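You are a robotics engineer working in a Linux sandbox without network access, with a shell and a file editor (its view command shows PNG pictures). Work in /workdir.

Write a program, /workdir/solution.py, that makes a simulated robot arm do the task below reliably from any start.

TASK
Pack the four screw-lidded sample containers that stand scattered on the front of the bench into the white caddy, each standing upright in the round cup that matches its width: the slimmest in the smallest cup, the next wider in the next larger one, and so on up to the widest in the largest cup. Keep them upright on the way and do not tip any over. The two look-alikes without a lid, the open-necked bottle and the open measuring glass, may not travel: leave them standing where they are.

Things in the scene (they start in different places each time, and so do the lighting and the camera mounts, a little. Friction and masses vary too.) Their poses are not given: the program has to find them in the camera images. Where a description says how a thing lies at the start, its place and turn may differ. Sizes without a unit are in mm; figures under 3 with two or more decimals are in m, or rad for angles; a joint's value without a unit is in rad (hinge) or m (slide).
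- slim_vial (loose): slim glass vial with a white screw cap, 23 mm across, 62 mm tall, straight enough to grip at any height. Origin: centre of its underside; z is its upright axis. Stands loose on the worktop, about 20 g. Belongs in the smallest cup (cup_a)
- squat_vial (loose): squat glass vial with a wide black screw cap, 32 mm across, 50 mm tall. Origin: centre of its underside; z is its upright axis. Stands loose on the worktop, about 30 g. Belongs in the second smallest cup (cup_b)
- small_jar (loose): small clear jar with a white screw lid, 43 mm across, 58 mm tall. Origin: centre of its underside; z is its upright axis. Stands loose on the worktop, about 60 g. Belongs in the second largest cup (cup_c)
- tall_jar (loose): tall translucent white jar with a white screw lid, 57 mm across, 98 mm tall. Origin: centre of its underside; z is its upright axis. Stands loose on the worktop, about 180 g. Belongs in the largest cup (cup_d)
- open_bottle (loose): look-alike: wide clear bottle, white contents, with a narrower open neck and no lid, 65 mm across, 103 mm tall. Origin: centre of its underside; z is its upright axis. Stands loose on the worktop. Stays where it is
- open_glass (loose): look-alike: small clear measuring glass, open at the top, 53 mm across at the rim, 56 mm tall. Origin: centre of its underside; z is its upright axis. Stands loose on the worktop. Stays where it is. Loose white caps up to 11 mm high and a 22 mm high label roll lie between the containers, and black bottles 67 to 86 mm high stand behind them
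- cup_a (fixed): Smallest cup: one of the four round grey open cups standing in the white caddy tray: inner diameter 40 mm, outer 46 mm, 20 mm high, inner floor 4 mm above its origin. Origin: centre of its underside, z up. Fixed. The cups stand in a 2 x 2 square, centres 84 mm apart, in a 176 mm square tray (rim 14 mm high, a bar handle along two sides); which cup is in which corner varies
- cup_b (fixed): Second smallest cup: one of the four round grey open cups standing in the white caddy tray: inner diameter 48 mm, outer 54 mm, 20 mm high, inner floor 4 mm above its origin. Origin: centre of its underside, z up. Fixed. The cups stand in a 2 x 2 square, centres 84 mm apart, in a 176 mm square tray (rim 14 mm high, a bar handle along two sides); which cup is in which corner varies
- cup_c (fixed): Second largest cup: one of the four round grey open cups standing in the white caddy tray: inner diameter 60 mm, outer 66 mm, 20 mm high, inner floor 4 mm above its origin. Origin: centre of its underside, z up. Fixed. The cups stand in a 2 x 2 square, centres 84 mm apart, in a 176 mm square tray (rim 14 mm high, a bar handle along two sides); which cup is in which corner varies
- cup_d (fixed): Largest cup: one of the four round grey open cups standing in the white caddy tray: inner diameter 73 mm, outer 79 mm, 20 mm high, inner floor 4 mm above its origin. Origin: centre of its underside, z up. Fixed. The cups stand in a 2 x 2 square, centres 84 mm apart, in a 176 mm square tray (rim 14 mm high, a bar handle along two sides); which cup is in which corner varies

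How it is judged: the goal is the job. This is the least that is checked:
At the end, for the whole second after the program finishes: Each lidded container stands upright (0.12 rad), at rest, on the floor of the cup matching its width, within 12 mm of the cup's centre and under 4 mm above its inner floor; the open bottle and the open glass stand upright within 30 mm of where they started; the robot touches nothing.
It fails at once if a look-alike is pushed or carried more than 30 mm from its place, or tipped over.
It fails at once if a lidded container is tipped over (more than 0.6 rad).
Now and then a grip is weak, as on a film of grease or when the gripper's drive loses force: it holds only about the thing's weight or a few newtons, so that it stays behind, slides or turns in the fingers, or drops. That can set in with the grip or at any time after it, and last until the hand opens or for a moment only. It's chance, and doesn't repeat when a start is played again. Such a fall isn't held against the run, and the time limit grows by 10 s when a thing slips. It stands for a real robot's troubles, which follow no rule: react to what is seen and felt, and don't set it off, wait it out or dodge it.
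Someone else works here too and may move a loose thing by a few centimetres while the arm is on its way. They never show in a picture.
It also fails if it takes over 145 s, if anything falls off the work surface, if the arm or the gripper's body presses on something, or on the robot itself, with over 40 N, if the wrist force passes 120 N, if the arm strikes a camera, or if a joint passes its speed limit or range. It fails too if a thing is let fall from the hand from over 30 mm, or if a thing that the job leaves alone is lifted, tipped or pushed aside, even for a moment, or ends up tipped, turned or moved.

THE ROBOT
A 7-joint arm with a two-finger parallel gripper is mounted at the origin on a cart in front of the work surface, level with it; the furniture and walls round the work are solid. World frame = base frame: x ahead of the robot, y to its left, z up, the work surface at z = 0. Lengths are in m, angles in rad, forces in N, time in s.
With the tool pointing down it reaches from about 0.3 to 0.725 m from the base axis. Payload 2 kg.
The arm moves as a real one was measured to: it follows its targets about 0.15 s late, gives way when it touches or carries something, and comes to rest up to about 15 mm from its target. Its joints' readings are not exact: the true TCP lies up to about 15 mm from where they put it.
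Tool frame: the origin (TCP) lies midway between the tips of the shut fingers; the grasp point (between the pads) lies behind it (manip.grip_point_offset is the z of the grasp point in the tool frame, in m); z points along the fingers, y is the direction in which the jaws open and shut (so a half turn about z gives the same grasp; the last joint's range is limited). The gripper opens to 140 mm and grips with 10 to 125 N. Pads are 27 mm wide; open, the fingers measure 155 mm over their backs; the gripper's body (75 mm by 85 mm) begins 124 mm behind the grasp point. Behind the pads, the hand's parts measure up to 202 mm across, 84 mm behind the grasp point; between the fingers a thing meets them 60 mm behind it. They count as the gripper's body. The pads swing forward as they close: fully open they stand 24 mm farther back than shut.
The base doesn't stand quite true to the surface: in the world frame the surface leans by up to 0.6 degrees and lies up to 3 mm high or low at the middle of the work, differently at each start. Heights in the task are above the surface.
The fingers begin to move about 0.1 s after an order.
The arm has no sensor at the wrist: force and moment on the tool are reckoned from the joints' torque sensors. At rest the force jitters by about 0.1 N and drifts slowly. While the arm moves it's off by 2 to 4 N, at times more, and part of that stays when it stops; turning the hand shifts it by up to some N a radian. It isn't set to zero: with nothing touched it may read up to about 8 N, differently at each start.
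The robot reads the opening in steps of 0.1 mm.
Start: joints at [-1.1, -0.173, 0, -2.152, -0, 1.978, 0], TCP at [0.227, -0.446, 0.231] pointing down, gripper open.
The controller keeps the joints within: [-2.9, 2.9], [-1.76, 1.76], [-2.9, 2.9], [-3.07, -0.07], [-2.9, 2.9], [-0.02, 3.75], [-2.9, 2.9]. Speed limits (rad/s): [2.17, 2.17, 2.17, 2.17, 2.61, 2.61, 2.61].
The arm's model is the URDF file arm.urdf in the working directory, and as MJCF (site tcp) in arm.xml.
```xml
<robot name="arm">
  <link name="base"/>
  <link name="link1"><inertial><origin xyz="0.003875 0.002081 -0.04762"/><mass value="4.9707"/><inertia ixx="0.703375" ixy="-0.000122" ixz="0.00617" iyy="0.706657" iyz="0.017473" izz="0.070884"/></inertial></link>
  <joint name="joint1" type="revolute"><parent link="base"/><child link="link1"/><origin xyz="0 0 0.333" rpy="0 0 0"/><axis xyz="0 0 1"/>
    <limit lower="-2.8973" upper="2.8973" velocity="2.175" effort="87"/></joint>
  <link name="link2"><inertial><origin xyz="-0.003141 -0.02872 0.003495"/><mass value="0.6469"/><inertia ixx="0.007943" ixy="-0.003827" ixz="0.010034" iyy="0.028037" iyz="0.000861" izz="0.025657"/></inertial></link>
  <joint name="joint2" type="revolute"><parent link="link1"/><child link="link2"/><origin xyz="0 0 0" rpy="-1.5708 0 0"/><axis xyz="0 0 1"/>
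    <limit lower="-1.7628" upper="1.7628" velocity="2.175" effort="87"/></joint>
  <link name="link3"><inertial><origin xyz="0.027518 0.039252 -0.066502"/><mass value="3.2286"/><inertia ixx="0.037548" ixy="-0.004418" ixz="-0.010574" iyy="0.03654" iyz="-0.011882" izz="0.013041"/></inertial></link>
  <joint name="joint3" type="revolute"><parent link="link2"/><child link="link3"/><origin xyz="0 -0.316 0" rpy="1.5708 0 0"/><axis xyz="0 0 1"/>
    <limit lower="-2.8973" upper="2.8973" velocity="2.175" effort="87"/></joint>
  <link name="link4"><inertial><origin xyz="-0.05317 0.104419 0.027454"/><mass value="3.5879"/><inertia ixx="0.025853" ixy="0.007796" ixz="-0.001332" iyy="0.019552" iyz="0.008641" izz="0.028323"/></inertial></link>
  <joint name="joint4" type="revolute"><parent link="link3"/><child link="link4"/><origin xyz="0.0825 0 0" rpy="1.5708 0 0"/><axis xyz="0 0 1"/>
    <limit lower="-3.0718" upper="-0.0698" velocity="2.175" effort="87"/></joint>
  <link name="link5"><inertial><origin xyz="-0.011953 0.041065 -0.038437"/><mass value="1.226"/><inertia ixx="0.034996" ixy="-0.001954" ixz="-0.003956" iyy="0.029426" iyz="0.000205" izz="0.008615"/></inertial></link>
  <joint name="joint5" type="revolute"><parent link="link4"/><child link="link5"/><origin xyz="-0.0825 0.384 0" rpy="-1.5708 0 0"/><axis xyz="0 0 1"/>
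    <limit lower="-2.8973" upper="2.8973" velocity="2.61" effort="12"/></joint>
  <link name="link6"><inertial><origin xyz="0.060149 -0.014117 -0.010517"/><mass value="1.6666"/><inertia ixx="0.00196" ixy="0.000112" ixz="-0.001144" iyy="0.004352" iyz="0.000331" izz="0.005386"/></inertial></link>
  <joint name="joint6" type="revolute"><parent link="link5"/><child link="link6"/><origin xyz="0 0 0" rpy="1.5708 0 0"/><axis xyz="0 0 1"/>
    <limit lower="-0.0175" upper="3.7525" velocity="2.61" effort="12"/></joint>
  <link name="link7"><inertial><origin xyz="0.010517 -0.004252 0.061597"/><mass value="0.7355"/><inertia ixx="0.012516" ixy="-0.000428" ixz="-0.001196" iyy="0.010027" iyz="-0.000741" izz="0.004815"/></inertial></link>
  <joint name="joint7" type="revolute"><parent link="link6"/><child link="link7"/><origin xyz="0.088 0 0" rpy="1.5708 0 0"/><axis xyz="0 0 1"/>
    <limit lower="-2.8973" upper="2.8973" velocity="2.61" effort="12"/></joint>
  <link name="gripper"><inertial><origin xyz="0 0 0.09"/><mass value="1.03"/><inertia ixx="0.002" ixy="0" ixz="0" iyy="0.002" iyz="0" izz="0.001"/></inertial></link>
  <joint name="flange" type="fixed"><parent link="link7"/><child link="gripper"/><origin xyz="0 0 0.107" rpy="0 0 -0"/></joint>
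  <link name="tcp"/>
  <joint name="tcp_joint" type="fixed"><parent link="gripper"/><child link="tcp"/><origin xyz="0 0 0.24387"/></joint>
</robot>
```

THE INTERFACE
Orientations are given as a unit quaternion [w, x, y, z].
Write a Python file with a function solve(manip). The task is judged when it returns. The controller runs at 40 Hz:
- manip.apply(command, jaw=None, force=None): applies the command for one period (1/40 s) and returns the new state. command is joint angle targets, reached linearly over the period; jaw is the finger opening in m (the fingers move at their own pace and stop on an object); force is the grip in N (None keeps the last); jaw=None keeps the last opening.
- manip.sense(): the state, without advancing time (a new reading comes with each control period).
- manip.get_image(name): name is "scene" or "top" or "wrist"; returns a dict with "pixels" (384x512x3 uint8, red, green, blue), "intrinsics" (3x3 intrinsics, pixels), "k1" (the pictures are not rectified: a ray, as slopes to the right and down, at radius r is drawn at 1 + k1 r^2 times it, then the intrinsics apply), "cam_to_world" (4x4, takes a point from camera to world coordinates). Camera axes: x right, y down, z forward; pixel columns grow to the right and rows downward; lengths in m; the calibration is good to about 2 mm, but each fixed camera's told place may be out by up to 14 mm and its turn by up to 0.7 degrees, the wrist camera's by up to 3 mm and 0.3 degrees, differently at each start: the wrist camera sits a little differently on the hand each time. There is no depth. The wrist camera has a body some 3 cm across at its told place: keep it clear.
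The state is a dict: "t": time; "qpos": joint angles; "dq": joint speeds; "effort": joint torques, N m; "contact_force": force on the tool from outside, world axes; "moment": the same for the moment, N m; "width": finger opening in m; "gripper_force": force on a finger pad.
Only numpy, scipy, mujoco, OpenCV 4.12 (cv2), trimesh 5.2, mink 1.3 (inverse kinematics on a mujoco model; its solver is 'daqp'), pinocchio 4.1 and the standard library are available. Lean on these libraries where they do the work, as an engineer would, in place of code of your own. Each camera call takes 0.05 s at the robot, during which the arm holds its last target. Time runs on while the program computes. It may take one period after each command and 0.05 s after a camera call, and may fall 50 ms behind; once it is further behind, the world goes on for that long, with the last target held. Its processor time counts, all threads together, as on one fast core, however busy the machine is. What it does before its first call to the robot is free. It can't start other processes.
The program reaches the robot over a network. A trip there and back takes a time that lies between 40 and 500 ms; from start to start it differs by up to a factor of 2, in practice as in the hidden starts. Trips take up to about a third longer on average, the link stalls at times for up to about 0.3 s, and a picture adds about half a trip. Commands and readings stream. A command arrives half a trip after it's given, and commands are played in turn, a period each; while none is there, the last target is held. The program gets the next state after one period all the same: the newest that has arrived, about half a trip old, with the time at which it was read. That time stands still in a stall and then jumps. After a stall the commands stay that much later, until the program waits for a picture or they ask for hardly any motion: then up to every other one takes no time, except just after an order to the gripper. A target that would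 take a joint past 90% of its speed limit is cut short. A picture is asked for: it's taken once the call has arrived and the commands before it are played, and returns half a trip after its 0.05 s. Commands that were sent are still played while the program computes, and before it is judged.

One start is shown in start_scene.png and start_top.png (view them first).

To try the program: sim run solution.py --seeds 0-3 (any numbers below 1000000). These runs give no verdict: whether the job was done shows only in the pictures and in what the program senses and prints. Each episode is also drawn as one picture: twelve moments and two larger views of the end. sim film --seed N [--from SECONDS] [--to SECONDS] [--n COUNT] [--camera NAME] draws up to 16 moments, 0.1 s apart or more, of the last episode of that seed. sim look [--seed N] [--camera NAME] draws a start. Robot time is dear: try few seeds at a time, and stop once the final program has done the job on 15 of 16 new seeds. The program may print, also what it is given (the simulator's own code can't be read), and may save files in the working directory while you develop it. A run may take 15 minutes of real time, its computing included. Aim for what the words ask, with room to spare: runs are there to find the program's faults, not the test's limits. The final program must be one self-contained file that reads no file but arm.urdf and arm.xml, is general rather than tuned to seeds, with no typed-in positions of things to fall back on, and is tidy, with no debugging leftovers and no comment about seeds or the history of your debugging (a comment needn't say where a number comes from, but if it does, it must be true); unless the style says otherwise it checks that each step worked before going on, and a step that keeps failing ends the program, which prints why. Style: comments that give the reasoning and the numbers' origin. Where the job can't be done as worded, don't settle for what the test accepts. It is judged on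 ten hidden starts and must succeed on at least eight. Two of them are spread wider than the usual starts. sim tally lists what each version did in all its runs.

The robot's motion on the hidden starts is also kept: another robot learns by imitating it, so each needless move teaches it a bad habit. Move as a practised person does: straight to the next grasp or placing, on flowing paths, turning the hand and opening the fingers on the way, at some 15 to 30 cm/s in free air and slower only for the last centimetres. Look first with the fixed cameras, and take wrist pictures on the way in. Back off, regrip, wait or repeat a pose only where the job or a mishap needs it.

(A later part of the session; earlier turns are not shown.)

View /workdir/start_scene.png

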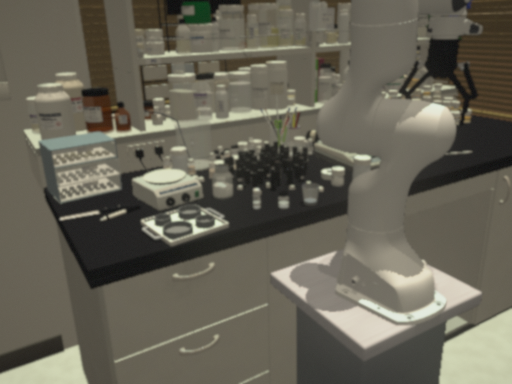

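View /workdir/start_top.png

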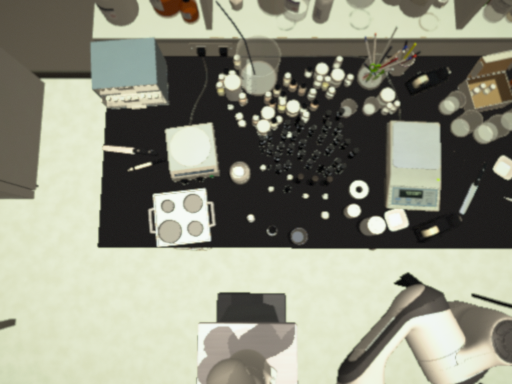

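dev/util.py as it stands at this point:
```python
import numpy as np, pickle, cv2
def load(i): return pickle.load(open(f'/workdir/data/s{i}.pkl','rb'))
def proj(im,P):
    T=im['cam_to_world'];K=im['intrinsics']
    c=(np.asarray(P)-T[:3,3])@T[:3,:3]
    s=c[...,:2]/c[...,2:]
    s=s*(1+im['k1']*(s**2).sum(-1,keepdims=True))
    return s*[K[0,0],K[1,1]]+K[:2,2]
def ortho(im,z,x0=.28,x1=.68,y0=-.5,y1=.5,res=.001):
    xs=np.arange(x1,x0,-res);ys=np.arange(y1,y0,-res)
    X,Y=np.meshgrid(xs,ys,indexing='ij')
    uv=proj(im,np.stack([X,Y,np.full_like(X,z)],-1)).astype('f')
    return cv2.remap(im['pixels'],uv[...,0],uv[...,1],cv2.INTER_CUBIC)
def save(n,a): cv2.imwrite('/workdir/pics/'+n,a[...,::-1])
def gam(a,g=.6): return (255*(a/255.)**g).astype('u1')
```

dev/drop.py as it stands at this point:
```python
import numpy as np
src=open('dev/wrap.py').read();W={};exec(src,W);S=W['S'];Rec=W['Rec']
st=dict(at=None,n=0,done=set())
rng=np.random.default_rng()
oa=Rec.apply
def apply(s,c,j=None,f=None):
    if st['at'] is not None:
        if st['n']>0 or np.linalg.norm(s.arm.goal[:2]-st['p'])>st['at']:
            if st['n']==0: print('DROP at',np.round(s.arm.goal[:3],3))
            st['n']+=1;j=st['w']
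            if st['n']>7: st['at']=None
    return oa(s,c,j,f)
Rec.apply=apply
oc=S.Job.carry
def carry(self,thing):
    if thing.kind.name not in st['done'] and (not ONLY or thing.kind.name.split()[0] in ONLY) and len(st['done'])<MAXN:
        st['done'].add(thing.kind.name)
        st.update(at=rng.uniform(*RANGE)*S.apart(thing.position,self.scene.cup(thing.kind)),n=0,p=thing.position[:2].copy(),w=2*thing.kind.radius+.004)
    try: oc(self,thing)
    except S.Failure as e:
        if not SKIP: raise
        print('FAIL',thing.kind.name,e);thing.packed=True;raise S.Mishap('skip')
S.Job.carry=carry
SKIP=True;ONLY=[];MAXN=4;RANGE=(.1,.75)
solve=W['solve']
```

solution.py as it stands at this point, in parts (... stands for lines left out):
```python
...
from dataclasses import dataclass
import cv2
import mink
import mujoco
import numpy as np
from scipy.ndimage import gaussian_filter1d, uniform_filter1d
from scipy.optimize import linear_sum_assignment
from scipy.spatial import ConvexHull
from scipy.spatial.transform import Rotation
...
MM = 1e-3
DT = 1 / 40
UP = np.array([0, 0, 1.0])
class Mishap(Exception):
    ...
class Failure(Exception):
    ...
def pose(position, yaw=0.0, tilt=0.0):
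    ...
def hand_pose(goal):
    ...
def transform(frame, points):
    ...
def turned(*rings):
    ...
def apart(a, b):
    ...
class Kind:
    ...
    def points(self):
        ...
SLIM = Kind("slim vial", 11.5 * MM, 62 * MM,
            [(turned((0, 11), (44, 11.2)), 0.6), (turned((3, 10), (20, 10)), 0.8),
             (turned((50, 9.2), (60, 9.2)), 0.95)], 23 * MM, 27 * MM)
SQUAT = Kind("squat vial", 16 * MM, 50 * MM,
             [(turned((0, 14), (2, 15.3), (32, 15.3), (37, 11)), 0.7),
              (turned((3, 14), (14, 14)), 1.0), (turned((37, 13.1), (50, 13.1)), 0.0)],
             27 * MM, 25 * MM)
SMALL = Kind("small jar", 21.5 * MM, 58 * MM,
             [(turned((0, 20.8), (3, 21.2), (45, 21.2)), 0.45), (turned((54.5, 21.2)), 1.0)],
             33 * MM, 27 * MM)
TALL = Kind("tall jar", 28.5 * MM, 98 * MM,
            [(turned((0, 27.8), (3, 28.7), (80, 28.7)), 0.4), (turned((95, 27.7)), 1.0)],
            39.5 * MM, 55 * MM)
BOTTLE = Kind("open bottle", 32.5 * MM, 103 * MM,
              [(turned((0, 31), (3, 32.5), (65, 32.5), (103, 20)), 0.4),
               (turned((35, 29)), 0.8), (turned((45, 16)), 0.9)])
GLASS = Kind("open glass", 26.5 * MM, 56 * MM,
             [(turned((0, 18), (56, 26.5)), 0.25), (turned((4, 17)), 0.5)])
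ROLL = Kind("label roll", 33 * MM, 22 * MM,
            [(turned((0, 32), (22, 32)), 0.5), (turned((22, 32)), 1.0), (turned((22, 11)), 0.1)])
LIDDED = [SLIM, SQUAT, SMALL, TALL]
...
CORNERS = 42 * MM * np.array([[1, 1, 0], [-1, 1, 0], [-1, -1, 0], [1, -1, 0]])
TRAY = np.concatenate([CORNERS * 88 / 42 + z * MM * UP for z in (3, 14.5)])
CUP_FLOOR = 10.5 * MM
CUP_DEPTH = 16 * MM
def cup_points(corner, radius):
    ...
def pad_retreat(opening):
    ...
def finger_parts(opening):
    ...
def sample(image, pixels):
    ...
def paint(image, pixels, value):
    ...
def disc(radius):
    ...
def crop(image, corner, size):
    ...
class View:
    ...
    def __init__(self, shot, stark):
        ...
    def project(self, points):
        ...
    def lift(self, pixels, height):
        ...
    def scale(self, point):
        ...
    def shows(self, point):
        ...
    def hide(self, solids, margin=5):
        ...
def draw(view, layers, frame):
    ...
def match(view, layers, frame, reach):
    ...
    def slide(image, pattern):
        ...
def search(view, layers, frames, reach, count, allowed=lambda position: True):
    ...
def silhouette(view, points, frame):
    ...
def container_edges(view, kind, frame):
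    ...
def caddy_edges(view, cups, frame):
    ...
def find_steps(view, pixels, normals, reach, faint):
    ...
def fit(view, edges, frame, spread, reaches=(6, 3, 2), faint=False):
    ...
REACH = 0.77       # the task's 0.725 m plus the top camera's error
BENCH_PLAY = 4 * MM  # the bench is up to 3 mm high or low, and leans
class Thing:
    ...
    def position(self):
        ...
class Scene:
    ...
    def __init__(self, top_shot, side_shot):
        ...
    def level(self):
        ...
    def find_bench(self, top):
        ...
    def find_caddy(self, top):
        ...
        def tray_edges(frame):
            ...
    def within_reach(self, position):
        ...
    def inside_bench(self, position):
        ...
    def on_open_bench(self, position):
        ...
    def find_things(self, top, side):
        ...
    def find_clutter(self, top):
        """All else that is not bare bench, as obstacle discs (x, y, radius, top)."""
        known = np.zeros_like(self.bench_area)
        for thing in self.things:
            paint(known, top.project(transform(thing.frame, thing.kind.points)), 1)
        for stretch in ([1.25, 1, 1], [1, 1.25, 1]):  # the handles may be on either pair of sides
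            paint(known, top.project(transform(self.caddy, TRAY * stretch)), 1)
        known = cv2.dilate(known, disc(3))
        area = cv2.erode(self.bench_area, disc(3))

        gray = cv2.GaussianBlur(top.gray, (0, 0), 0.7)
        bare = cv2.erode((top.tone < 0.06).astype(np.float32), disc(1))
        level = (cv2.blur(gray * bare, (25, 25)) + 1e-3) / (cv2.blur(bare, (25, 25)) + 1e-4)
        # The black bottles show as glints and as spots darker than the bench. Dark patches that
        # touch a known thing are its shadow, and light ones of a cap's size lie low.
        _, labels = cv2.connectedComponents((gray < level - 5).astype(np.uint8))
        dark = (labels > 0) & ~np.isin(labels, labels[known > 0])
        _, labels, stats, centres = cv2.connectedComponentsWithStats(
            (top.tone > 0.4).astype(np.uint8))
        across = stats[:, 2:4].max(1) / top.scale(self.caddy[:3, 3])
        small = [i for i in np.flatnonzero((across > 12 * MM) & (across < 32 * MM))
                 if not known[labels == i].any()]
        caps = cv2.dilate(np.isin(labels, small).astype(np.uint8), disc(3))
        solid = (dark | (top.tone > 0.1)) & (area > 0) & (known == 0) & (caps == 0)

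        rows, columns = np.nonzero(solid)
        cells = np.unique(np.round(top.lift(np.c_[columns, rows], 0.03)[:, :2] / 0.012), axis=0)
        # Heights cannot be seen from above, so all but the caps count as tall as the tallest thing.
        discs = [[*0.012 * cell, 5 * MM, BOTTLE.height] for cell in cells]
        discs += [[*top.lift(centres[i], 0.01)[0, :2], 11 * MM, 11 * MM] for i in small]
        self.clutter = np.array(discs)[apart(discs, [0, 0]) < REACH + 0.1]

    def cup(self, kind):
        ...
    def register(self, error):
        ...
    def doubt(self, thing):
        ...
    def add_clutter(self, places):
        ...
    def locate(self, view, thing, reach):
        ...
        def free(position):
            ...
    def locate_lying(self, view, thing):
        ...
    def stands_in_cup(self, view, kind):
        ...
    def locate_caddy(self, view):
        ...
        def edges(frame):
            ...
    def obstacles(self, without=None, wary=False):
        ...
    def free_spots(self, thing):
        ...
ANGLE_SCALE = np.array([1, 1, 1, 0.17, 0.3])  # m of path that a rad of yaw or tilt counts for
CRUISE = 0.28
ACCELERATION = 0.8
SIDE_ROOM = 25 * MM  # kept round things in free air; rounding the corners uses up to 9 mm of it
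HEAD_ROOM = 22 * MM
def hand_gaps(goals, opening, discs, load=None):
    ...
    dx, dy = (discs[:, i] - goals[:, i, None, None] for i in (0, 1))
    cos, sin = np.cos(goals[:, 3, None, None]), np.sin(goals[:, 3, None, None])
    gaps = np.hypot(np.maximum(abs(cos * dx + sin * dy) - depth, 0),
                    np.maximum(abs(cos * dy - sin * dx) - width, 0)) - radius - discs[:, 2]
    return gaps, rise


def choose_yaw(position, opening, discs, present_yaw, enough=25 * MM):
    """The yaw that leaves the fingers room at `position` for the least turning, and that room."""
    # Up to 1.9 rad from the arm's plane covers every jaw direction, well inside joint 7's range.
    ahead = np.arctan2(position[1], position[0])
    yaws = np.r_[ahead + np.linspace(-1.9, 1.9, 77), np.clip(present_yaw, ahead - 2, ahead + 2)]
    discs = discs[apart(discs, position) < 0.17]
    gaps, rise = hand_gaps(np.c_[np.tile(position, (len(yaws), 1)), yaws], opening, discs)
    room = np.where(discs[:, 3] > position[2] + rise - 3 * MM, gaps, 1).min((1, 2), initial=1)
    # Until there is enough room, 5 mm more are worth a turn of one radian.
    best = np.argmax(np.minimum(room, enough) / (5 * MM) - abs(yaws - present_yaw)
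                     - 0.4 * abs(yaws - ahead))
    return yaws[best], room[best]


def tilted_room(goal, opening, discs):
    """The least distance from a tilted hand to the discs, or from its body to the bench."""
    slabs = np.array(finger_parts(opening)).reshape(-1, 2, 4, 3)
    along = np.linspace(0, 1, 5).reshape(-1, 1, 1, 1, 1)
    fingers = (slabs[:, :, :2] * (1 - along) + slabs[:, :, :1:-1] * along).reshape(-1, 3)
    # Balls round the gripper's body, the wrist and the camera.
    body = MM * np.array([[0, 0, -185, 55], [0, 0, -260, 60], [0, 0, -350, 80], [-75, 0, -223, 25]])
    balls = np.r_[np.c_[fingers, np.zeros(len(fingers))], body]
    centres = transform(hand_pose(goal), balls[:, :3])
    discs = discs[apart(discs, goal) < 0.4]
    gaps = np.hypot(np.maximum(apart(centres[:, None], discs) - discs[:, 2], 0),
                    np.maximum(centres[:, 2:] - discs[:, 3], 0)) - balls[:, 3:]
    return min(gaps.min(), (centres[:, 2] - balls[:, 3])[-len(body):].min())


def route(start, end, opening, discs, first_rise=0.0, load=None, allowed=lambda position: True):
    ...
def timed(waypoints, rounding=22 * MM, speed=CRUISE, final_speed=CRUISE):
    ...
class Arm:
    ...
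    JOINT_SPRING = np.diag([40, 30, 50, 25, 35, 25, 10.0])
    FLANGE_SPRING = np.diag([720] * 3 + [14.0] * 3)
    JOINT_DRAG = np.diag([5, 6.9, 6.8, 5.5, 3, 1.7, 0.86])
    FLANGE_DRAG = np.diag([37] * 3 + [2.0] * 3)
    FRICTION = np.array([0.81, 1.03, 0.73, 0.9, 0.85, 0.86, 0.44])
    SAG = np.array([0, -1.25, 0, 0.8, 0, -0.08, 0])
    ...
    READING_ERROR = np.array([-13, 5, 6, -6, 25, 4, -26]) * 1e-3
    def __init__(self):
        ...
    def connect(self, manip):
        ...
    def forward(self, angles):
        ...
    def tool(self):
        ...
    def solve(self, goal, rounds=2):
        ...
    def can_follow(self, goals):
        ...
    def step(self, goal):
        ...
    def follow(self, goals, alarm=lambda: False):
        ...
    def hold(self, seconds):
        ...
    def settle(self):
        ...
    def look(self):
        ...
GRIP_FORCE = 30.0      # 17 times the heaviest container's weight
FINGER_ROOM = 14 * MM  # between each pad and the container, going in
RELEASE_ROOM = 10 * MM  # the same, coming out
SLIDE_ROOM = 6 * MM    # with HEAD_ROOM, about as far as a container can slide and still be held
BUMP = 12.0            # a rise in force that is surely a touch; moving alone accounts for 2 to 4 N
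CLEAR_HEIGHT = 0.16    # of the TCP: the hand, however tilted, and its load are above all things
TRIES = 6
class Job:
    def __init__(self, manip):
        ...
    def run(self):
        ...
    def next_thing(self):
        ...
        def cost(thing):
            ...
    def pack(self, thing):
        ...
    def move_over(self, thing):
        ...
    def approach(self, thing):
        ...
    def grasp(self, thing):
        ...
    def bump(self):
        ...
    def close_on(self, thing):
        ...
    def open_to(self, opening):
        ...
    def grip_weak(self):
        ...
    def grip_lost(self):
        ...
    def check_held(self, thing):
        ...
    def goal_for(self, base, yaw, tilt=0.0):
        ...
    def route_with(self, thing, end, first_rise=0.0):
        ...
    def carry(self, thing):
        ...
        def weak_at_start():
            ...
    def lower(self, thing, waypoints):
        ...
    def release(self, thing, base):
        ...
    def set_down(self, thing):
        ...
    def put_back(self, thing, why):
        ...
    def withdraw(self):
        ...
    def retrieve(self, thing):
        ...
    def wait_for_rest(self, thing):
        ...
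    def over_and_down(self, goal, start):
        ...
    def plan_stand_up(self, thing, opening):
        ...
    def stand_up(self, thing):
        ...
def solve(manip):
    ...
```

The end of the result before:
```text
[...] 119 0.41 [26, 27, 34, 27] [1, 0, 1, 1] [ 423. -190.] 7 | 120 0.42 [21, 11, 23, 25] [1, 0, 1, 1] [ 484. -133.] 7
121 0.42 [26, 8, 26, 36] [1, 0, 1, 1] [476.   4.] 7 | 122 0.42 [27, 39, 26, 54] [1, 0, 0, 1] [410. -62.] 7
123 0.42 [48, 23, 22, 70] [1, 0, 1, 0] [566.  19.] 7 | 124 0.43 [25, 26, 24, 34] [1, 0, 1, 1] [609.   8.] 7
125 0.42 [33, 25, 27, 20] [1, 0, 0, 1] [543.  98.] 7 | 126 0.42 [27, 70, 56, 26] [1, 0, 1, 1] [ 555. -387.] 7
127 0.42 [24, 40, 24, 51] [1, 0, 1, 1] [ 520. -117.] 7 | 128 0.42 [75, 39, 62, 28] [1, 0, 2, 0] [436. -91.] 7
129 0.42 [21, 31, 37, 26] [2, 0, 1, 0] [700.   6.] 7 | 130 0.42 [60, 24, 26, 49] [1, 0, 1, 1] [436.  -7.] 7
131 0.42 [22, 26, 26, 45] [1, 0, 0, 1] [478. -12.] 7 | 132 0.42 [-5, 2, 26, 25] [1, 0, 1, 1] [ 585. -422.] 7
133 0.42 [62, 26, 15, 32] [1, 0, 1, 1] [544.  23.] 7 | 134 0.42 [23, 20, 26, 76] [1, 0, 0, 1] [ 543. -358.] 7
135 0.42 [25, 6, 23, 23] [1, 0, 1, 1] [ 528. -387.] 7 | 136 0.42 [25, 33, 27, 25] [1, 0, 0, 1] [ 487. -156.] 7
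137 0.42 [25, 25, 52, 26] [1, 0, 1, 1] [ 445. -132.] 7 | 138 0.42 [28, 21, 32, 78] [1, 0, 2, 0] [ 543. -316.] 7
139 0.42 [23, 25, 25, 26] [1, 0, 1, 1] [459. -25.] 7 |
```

```bash
cd /workdir; python - <<'EOF'
s=open('solution.py').read()
i=s.index("        gray = cv2.GaussianBlur(top.gray");j=s.index("        _, labels, stats, centres")
s=s[:i]+'''        # The black bottles show as glints and as narrow spots darker than the bench round them,
        # whether that is lit or in shadow. Dark spots that touch a known thing are its shadow.
        gray = cv2.GaussianBlur(top.gray, (0, 0), 0.7)
        bare = cv2.erode((top.tone < 0.08).astype(np.float32), disc(1))
        level = (cv2.blur(gray * bare, (15, 15)) + 1e-2) / (cv2.blur(bare, (15, 15)) + 1e-4)
        spots = cv2.morphologyEx(np.where(bare > 0, gray, np.minimum(gray, level)),
                                 cv2.MORPH_BLACKHAT, disc(4)) > 5
        _, labels = cv2.connectedComponents(spots.astype(np.uint8))
        dark = spots & ~np.isin(labels, labels[known > 0])
        # Light blobs of a cap's size are caps.
'''+s[j:]
s=s.replace("(top.tone > 0.4).astype","(top.tone > 0.3).astype").replace("(across > 12 * MM) & (across < 32 * MM)","(across > 14 * MM) & (across < 34 * MM)")
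s=s.replace("(dark | (top.tone > 0.1))","(dark | (top.tone > 0.13))")
open('solution.py','w').write(s)
EOF
cd dev; cat > t7.py <<'EOF'
import sys;sys.path.insert(0,'/workdir')
from util import *
import solution as S
ims=[]
for i in (20,106,111,132,135,110,117,116,121,6,115,13):
    sh=load(i)['top'];sc=S.Scene(sh,load(i).get('scene',sh))
    print(i,[round(S.choose_yaw(t.position+t.kind.grip_height*S.UP,2*(t.kind.radius+.014),sc.obstacles(t),0)[1]*1e3) for t in sc.things[:4]])
    res=.0011;a=gam(ortho(sh,0.0,x0=.38,x1=.76,y0=-.5,y1=.17,res=res),.55).copy();px=lambda p:(int((.17-p[1])/res),int((.76-p[0])/res))
    for d in sc.obstacles(): cv2.circle(a,px(d),int(d[2]/res) if d[2]>.006 else 1,(255,0,0))
    cv2.putText(a,str(i),(5,20),0,.6,(255,255,0),2);ims.append(a)
save('z.png',np.vstack([np.hstack(ims[j*3:j*3+3]) for j in range(4)]))
EOF
python t7.py
```

View /workdir/pics/z.png

```text
20 [18, 26, 26, 26]
106 [25, 20, 27, 35]
111 [17, 35, -5, 27]
132 [-5, 34, 26, 23]
135 [25, 27, 21, 18]
110 [14, 26, 26, 25]
117 [12, 15, 40, 35]
116 [26, 15, 26, 28]
121 [26, 14, 15, 27]
6 [57, 25, 18, 32]
115 [54, 88, 21, 25]
13 [26, 26, 27, 41]
```

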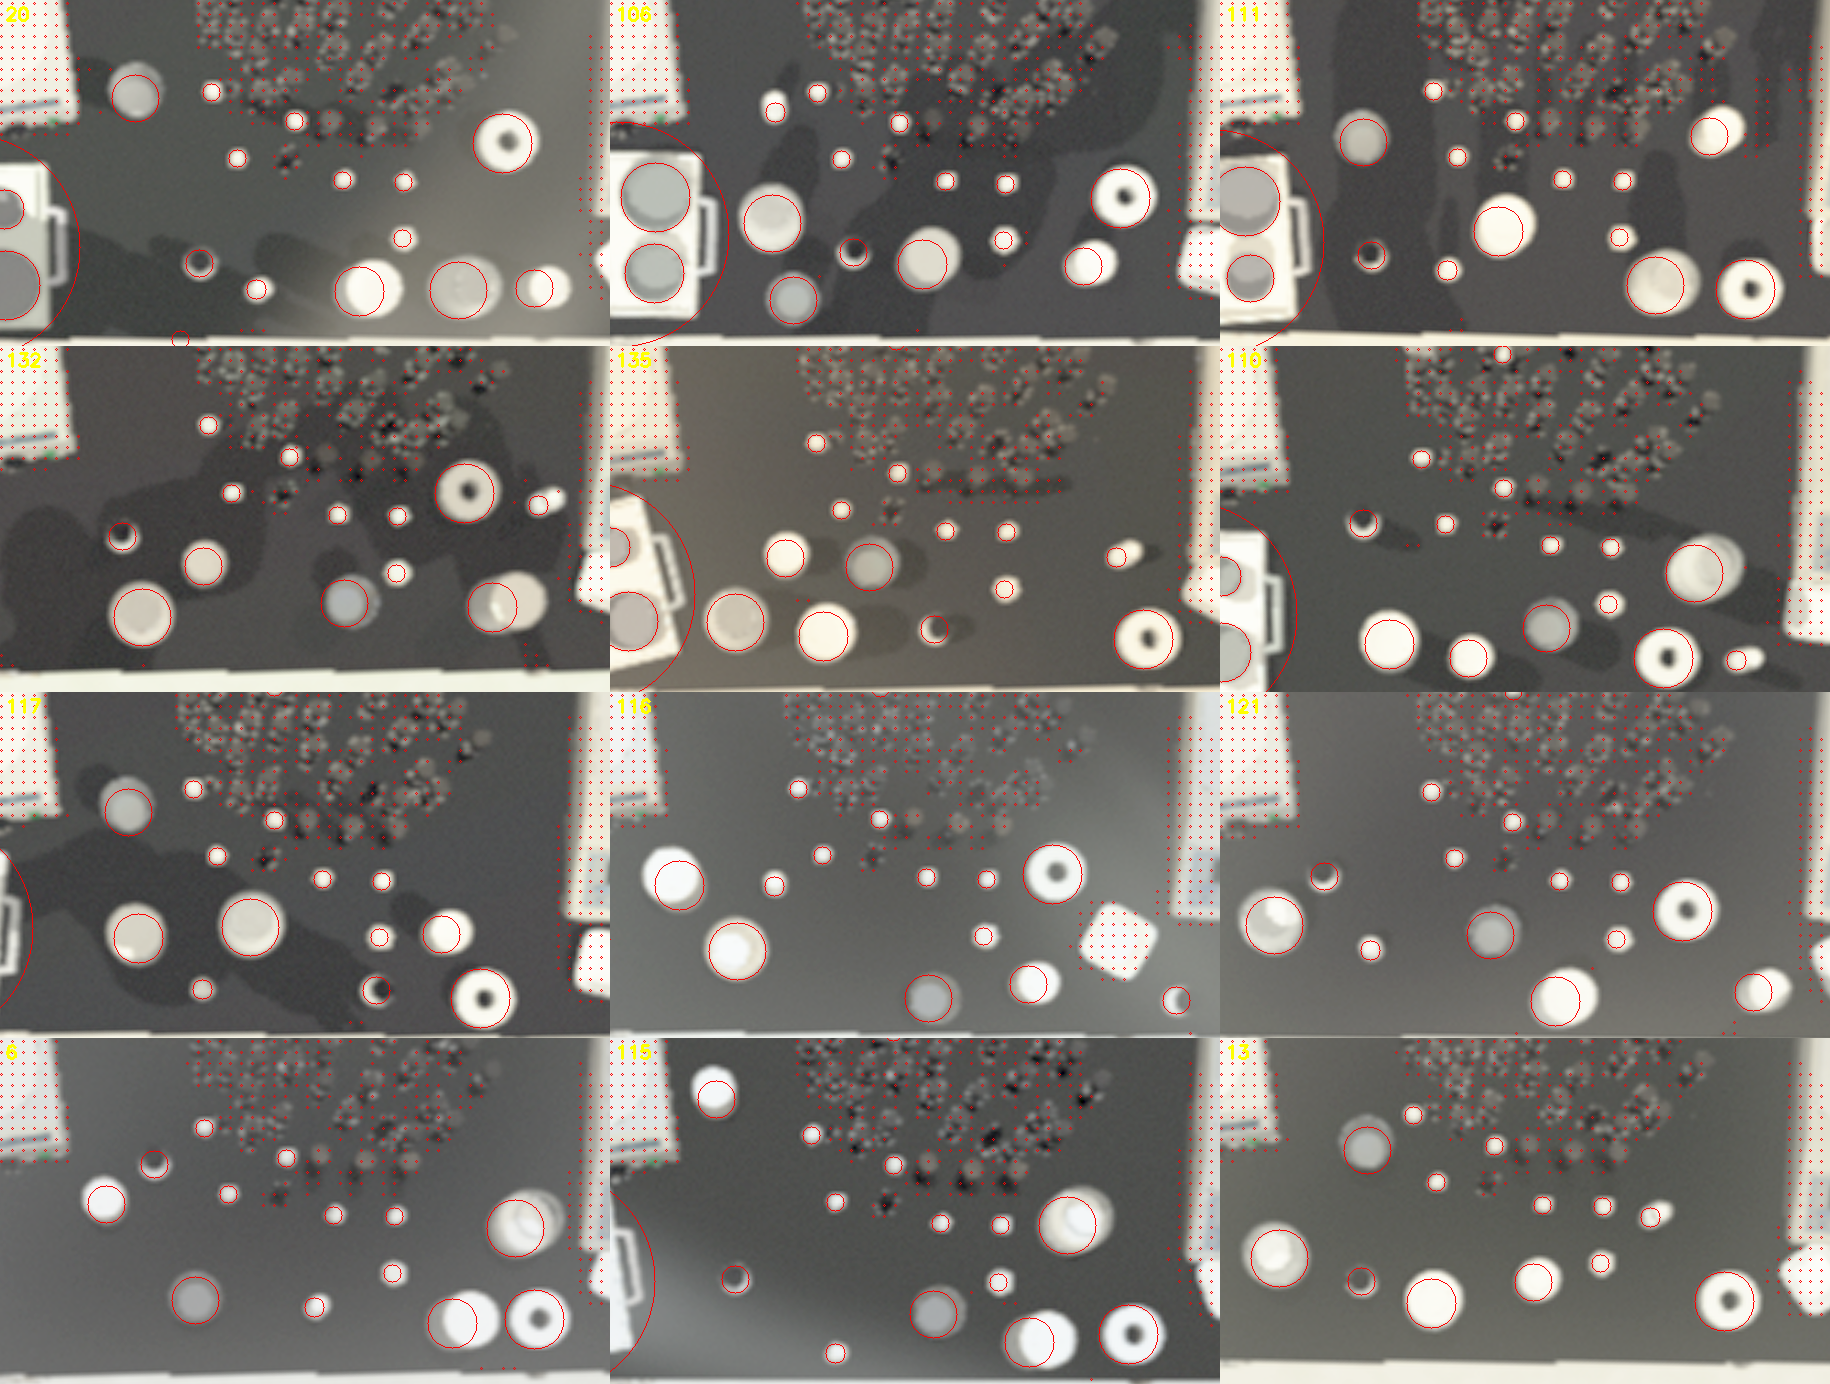

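```bash
cd /workdir; python - <<'EOF'
s=open('solution.py').read()
s=s.replace("bare = cv2.erode((top.tone < 0.08).astype(np.float32), disc(1))","bare = cv2.erode((top.tone < 0.08).astype(np.float32), disc(1)) * area")
i=s.index("    room = np.where(discs[:, 3] > position[2]");j=s.index("def tilted_room")
s=s[:i]+'''    gaps = np.where(discs[:, 3] > position[2] + rise - 3 * MM, gaps, 1).min(1)
    # Shortfalls add up, so that a solid thing outweighs a stray speck in the clutter map, and
    # those of the larger, loose things count double. 7 mm are worth a turn of one radian.
    shortfall = np.maximum(enough - gaps, 0) * np.where(discs[:, 2] > 10 * MM, 2, 1)
    best = np.argmin(np.linalg.norm(shortfall, axis=1) / (7 * MM) + abs(yaws - present_yaw)
                     + 0.4 * abs(yaws - ahead))
    return yaws[best], gaps[best].min(initial=1)


'''+s[j:]
s=s.replace("enough=25 * MM","enough=22 * MM")
open('solution.py','w').write(s)
EOF
sed -i 's/^SKIP=.*/SKIP=False;ONLY=[];MAXN=4;RANGE=(.05,.3)/' dev/drop.py
sim run dev/drop.py --seeds 20-22 | tee /tmp/o; cd dev; python show.py $(grep tag /tmp/o | awk '{print $2}') > /tmp/s
```

```text
seed 20: ran (10.82 s, 0.91 s of it while the program computed)
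  peaks (forces smoothed over 0.04 s; joint_speed as a share of its limit): {'wrist_N': 4.51, 'joint_speed': 0.3}; upsets: ['slim_vial was moved 26 mm at 4.8 s']
  printed:
    solution.py:602: RuntimeWarning: invalid value encountered in scalar divide
      if (top[0] / top[2] < bottom[0] / bottom[2] if kind.layers[-1][1] > 0
    DROP at [ 0.44  -0.338  0.158]
    small jar: it dropped
    stopped: the small jar lies where the hand has no room to stand it up
    tag 4412
seed 21: ran (10.22 s, 0.73 s of it while the program computed)
  peaks (forces smoothed over 0.04 s; joint_speed as a share of its limit): {'wrist_N': 2.97, 'joint_speed': 0.36}
  printed:
    DROP at [ 0.528 -0.209  0.141]
    squat vial: it dropped
    stopped: the squat vial lies where the hand has no room to stand it up
    tag 8486
seed 22: ran (10.45 s, 0.54 s of it while the program computed)
  peaks (forces smoothed over 0.04 s; joint_speed as a share of its limit): {'wrist_N': 3.38, 'joint_speed': 0.51}
  printed:
    solution.py:602: RuntimeWarning: invalid value encountered in scalar divide
      if (top[0] / top[2] < bottom[0] / bottom[2] if kind.layers[-1][1] > 0
    DROP at [ 0.583 -0.28   0.158]
    slim vial: it dropped
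    stopped: the slim vial lies where the hand has no room to stand it up
    tag 7657
seed 20 drawn, picture: /workdir/pics/film_82_20.png
seed 21 drawn, picture: /workdir/pics/film_82_21.png
seed 22 drawn, picture: /workdir/pics/film_82_22.png
3 run
```

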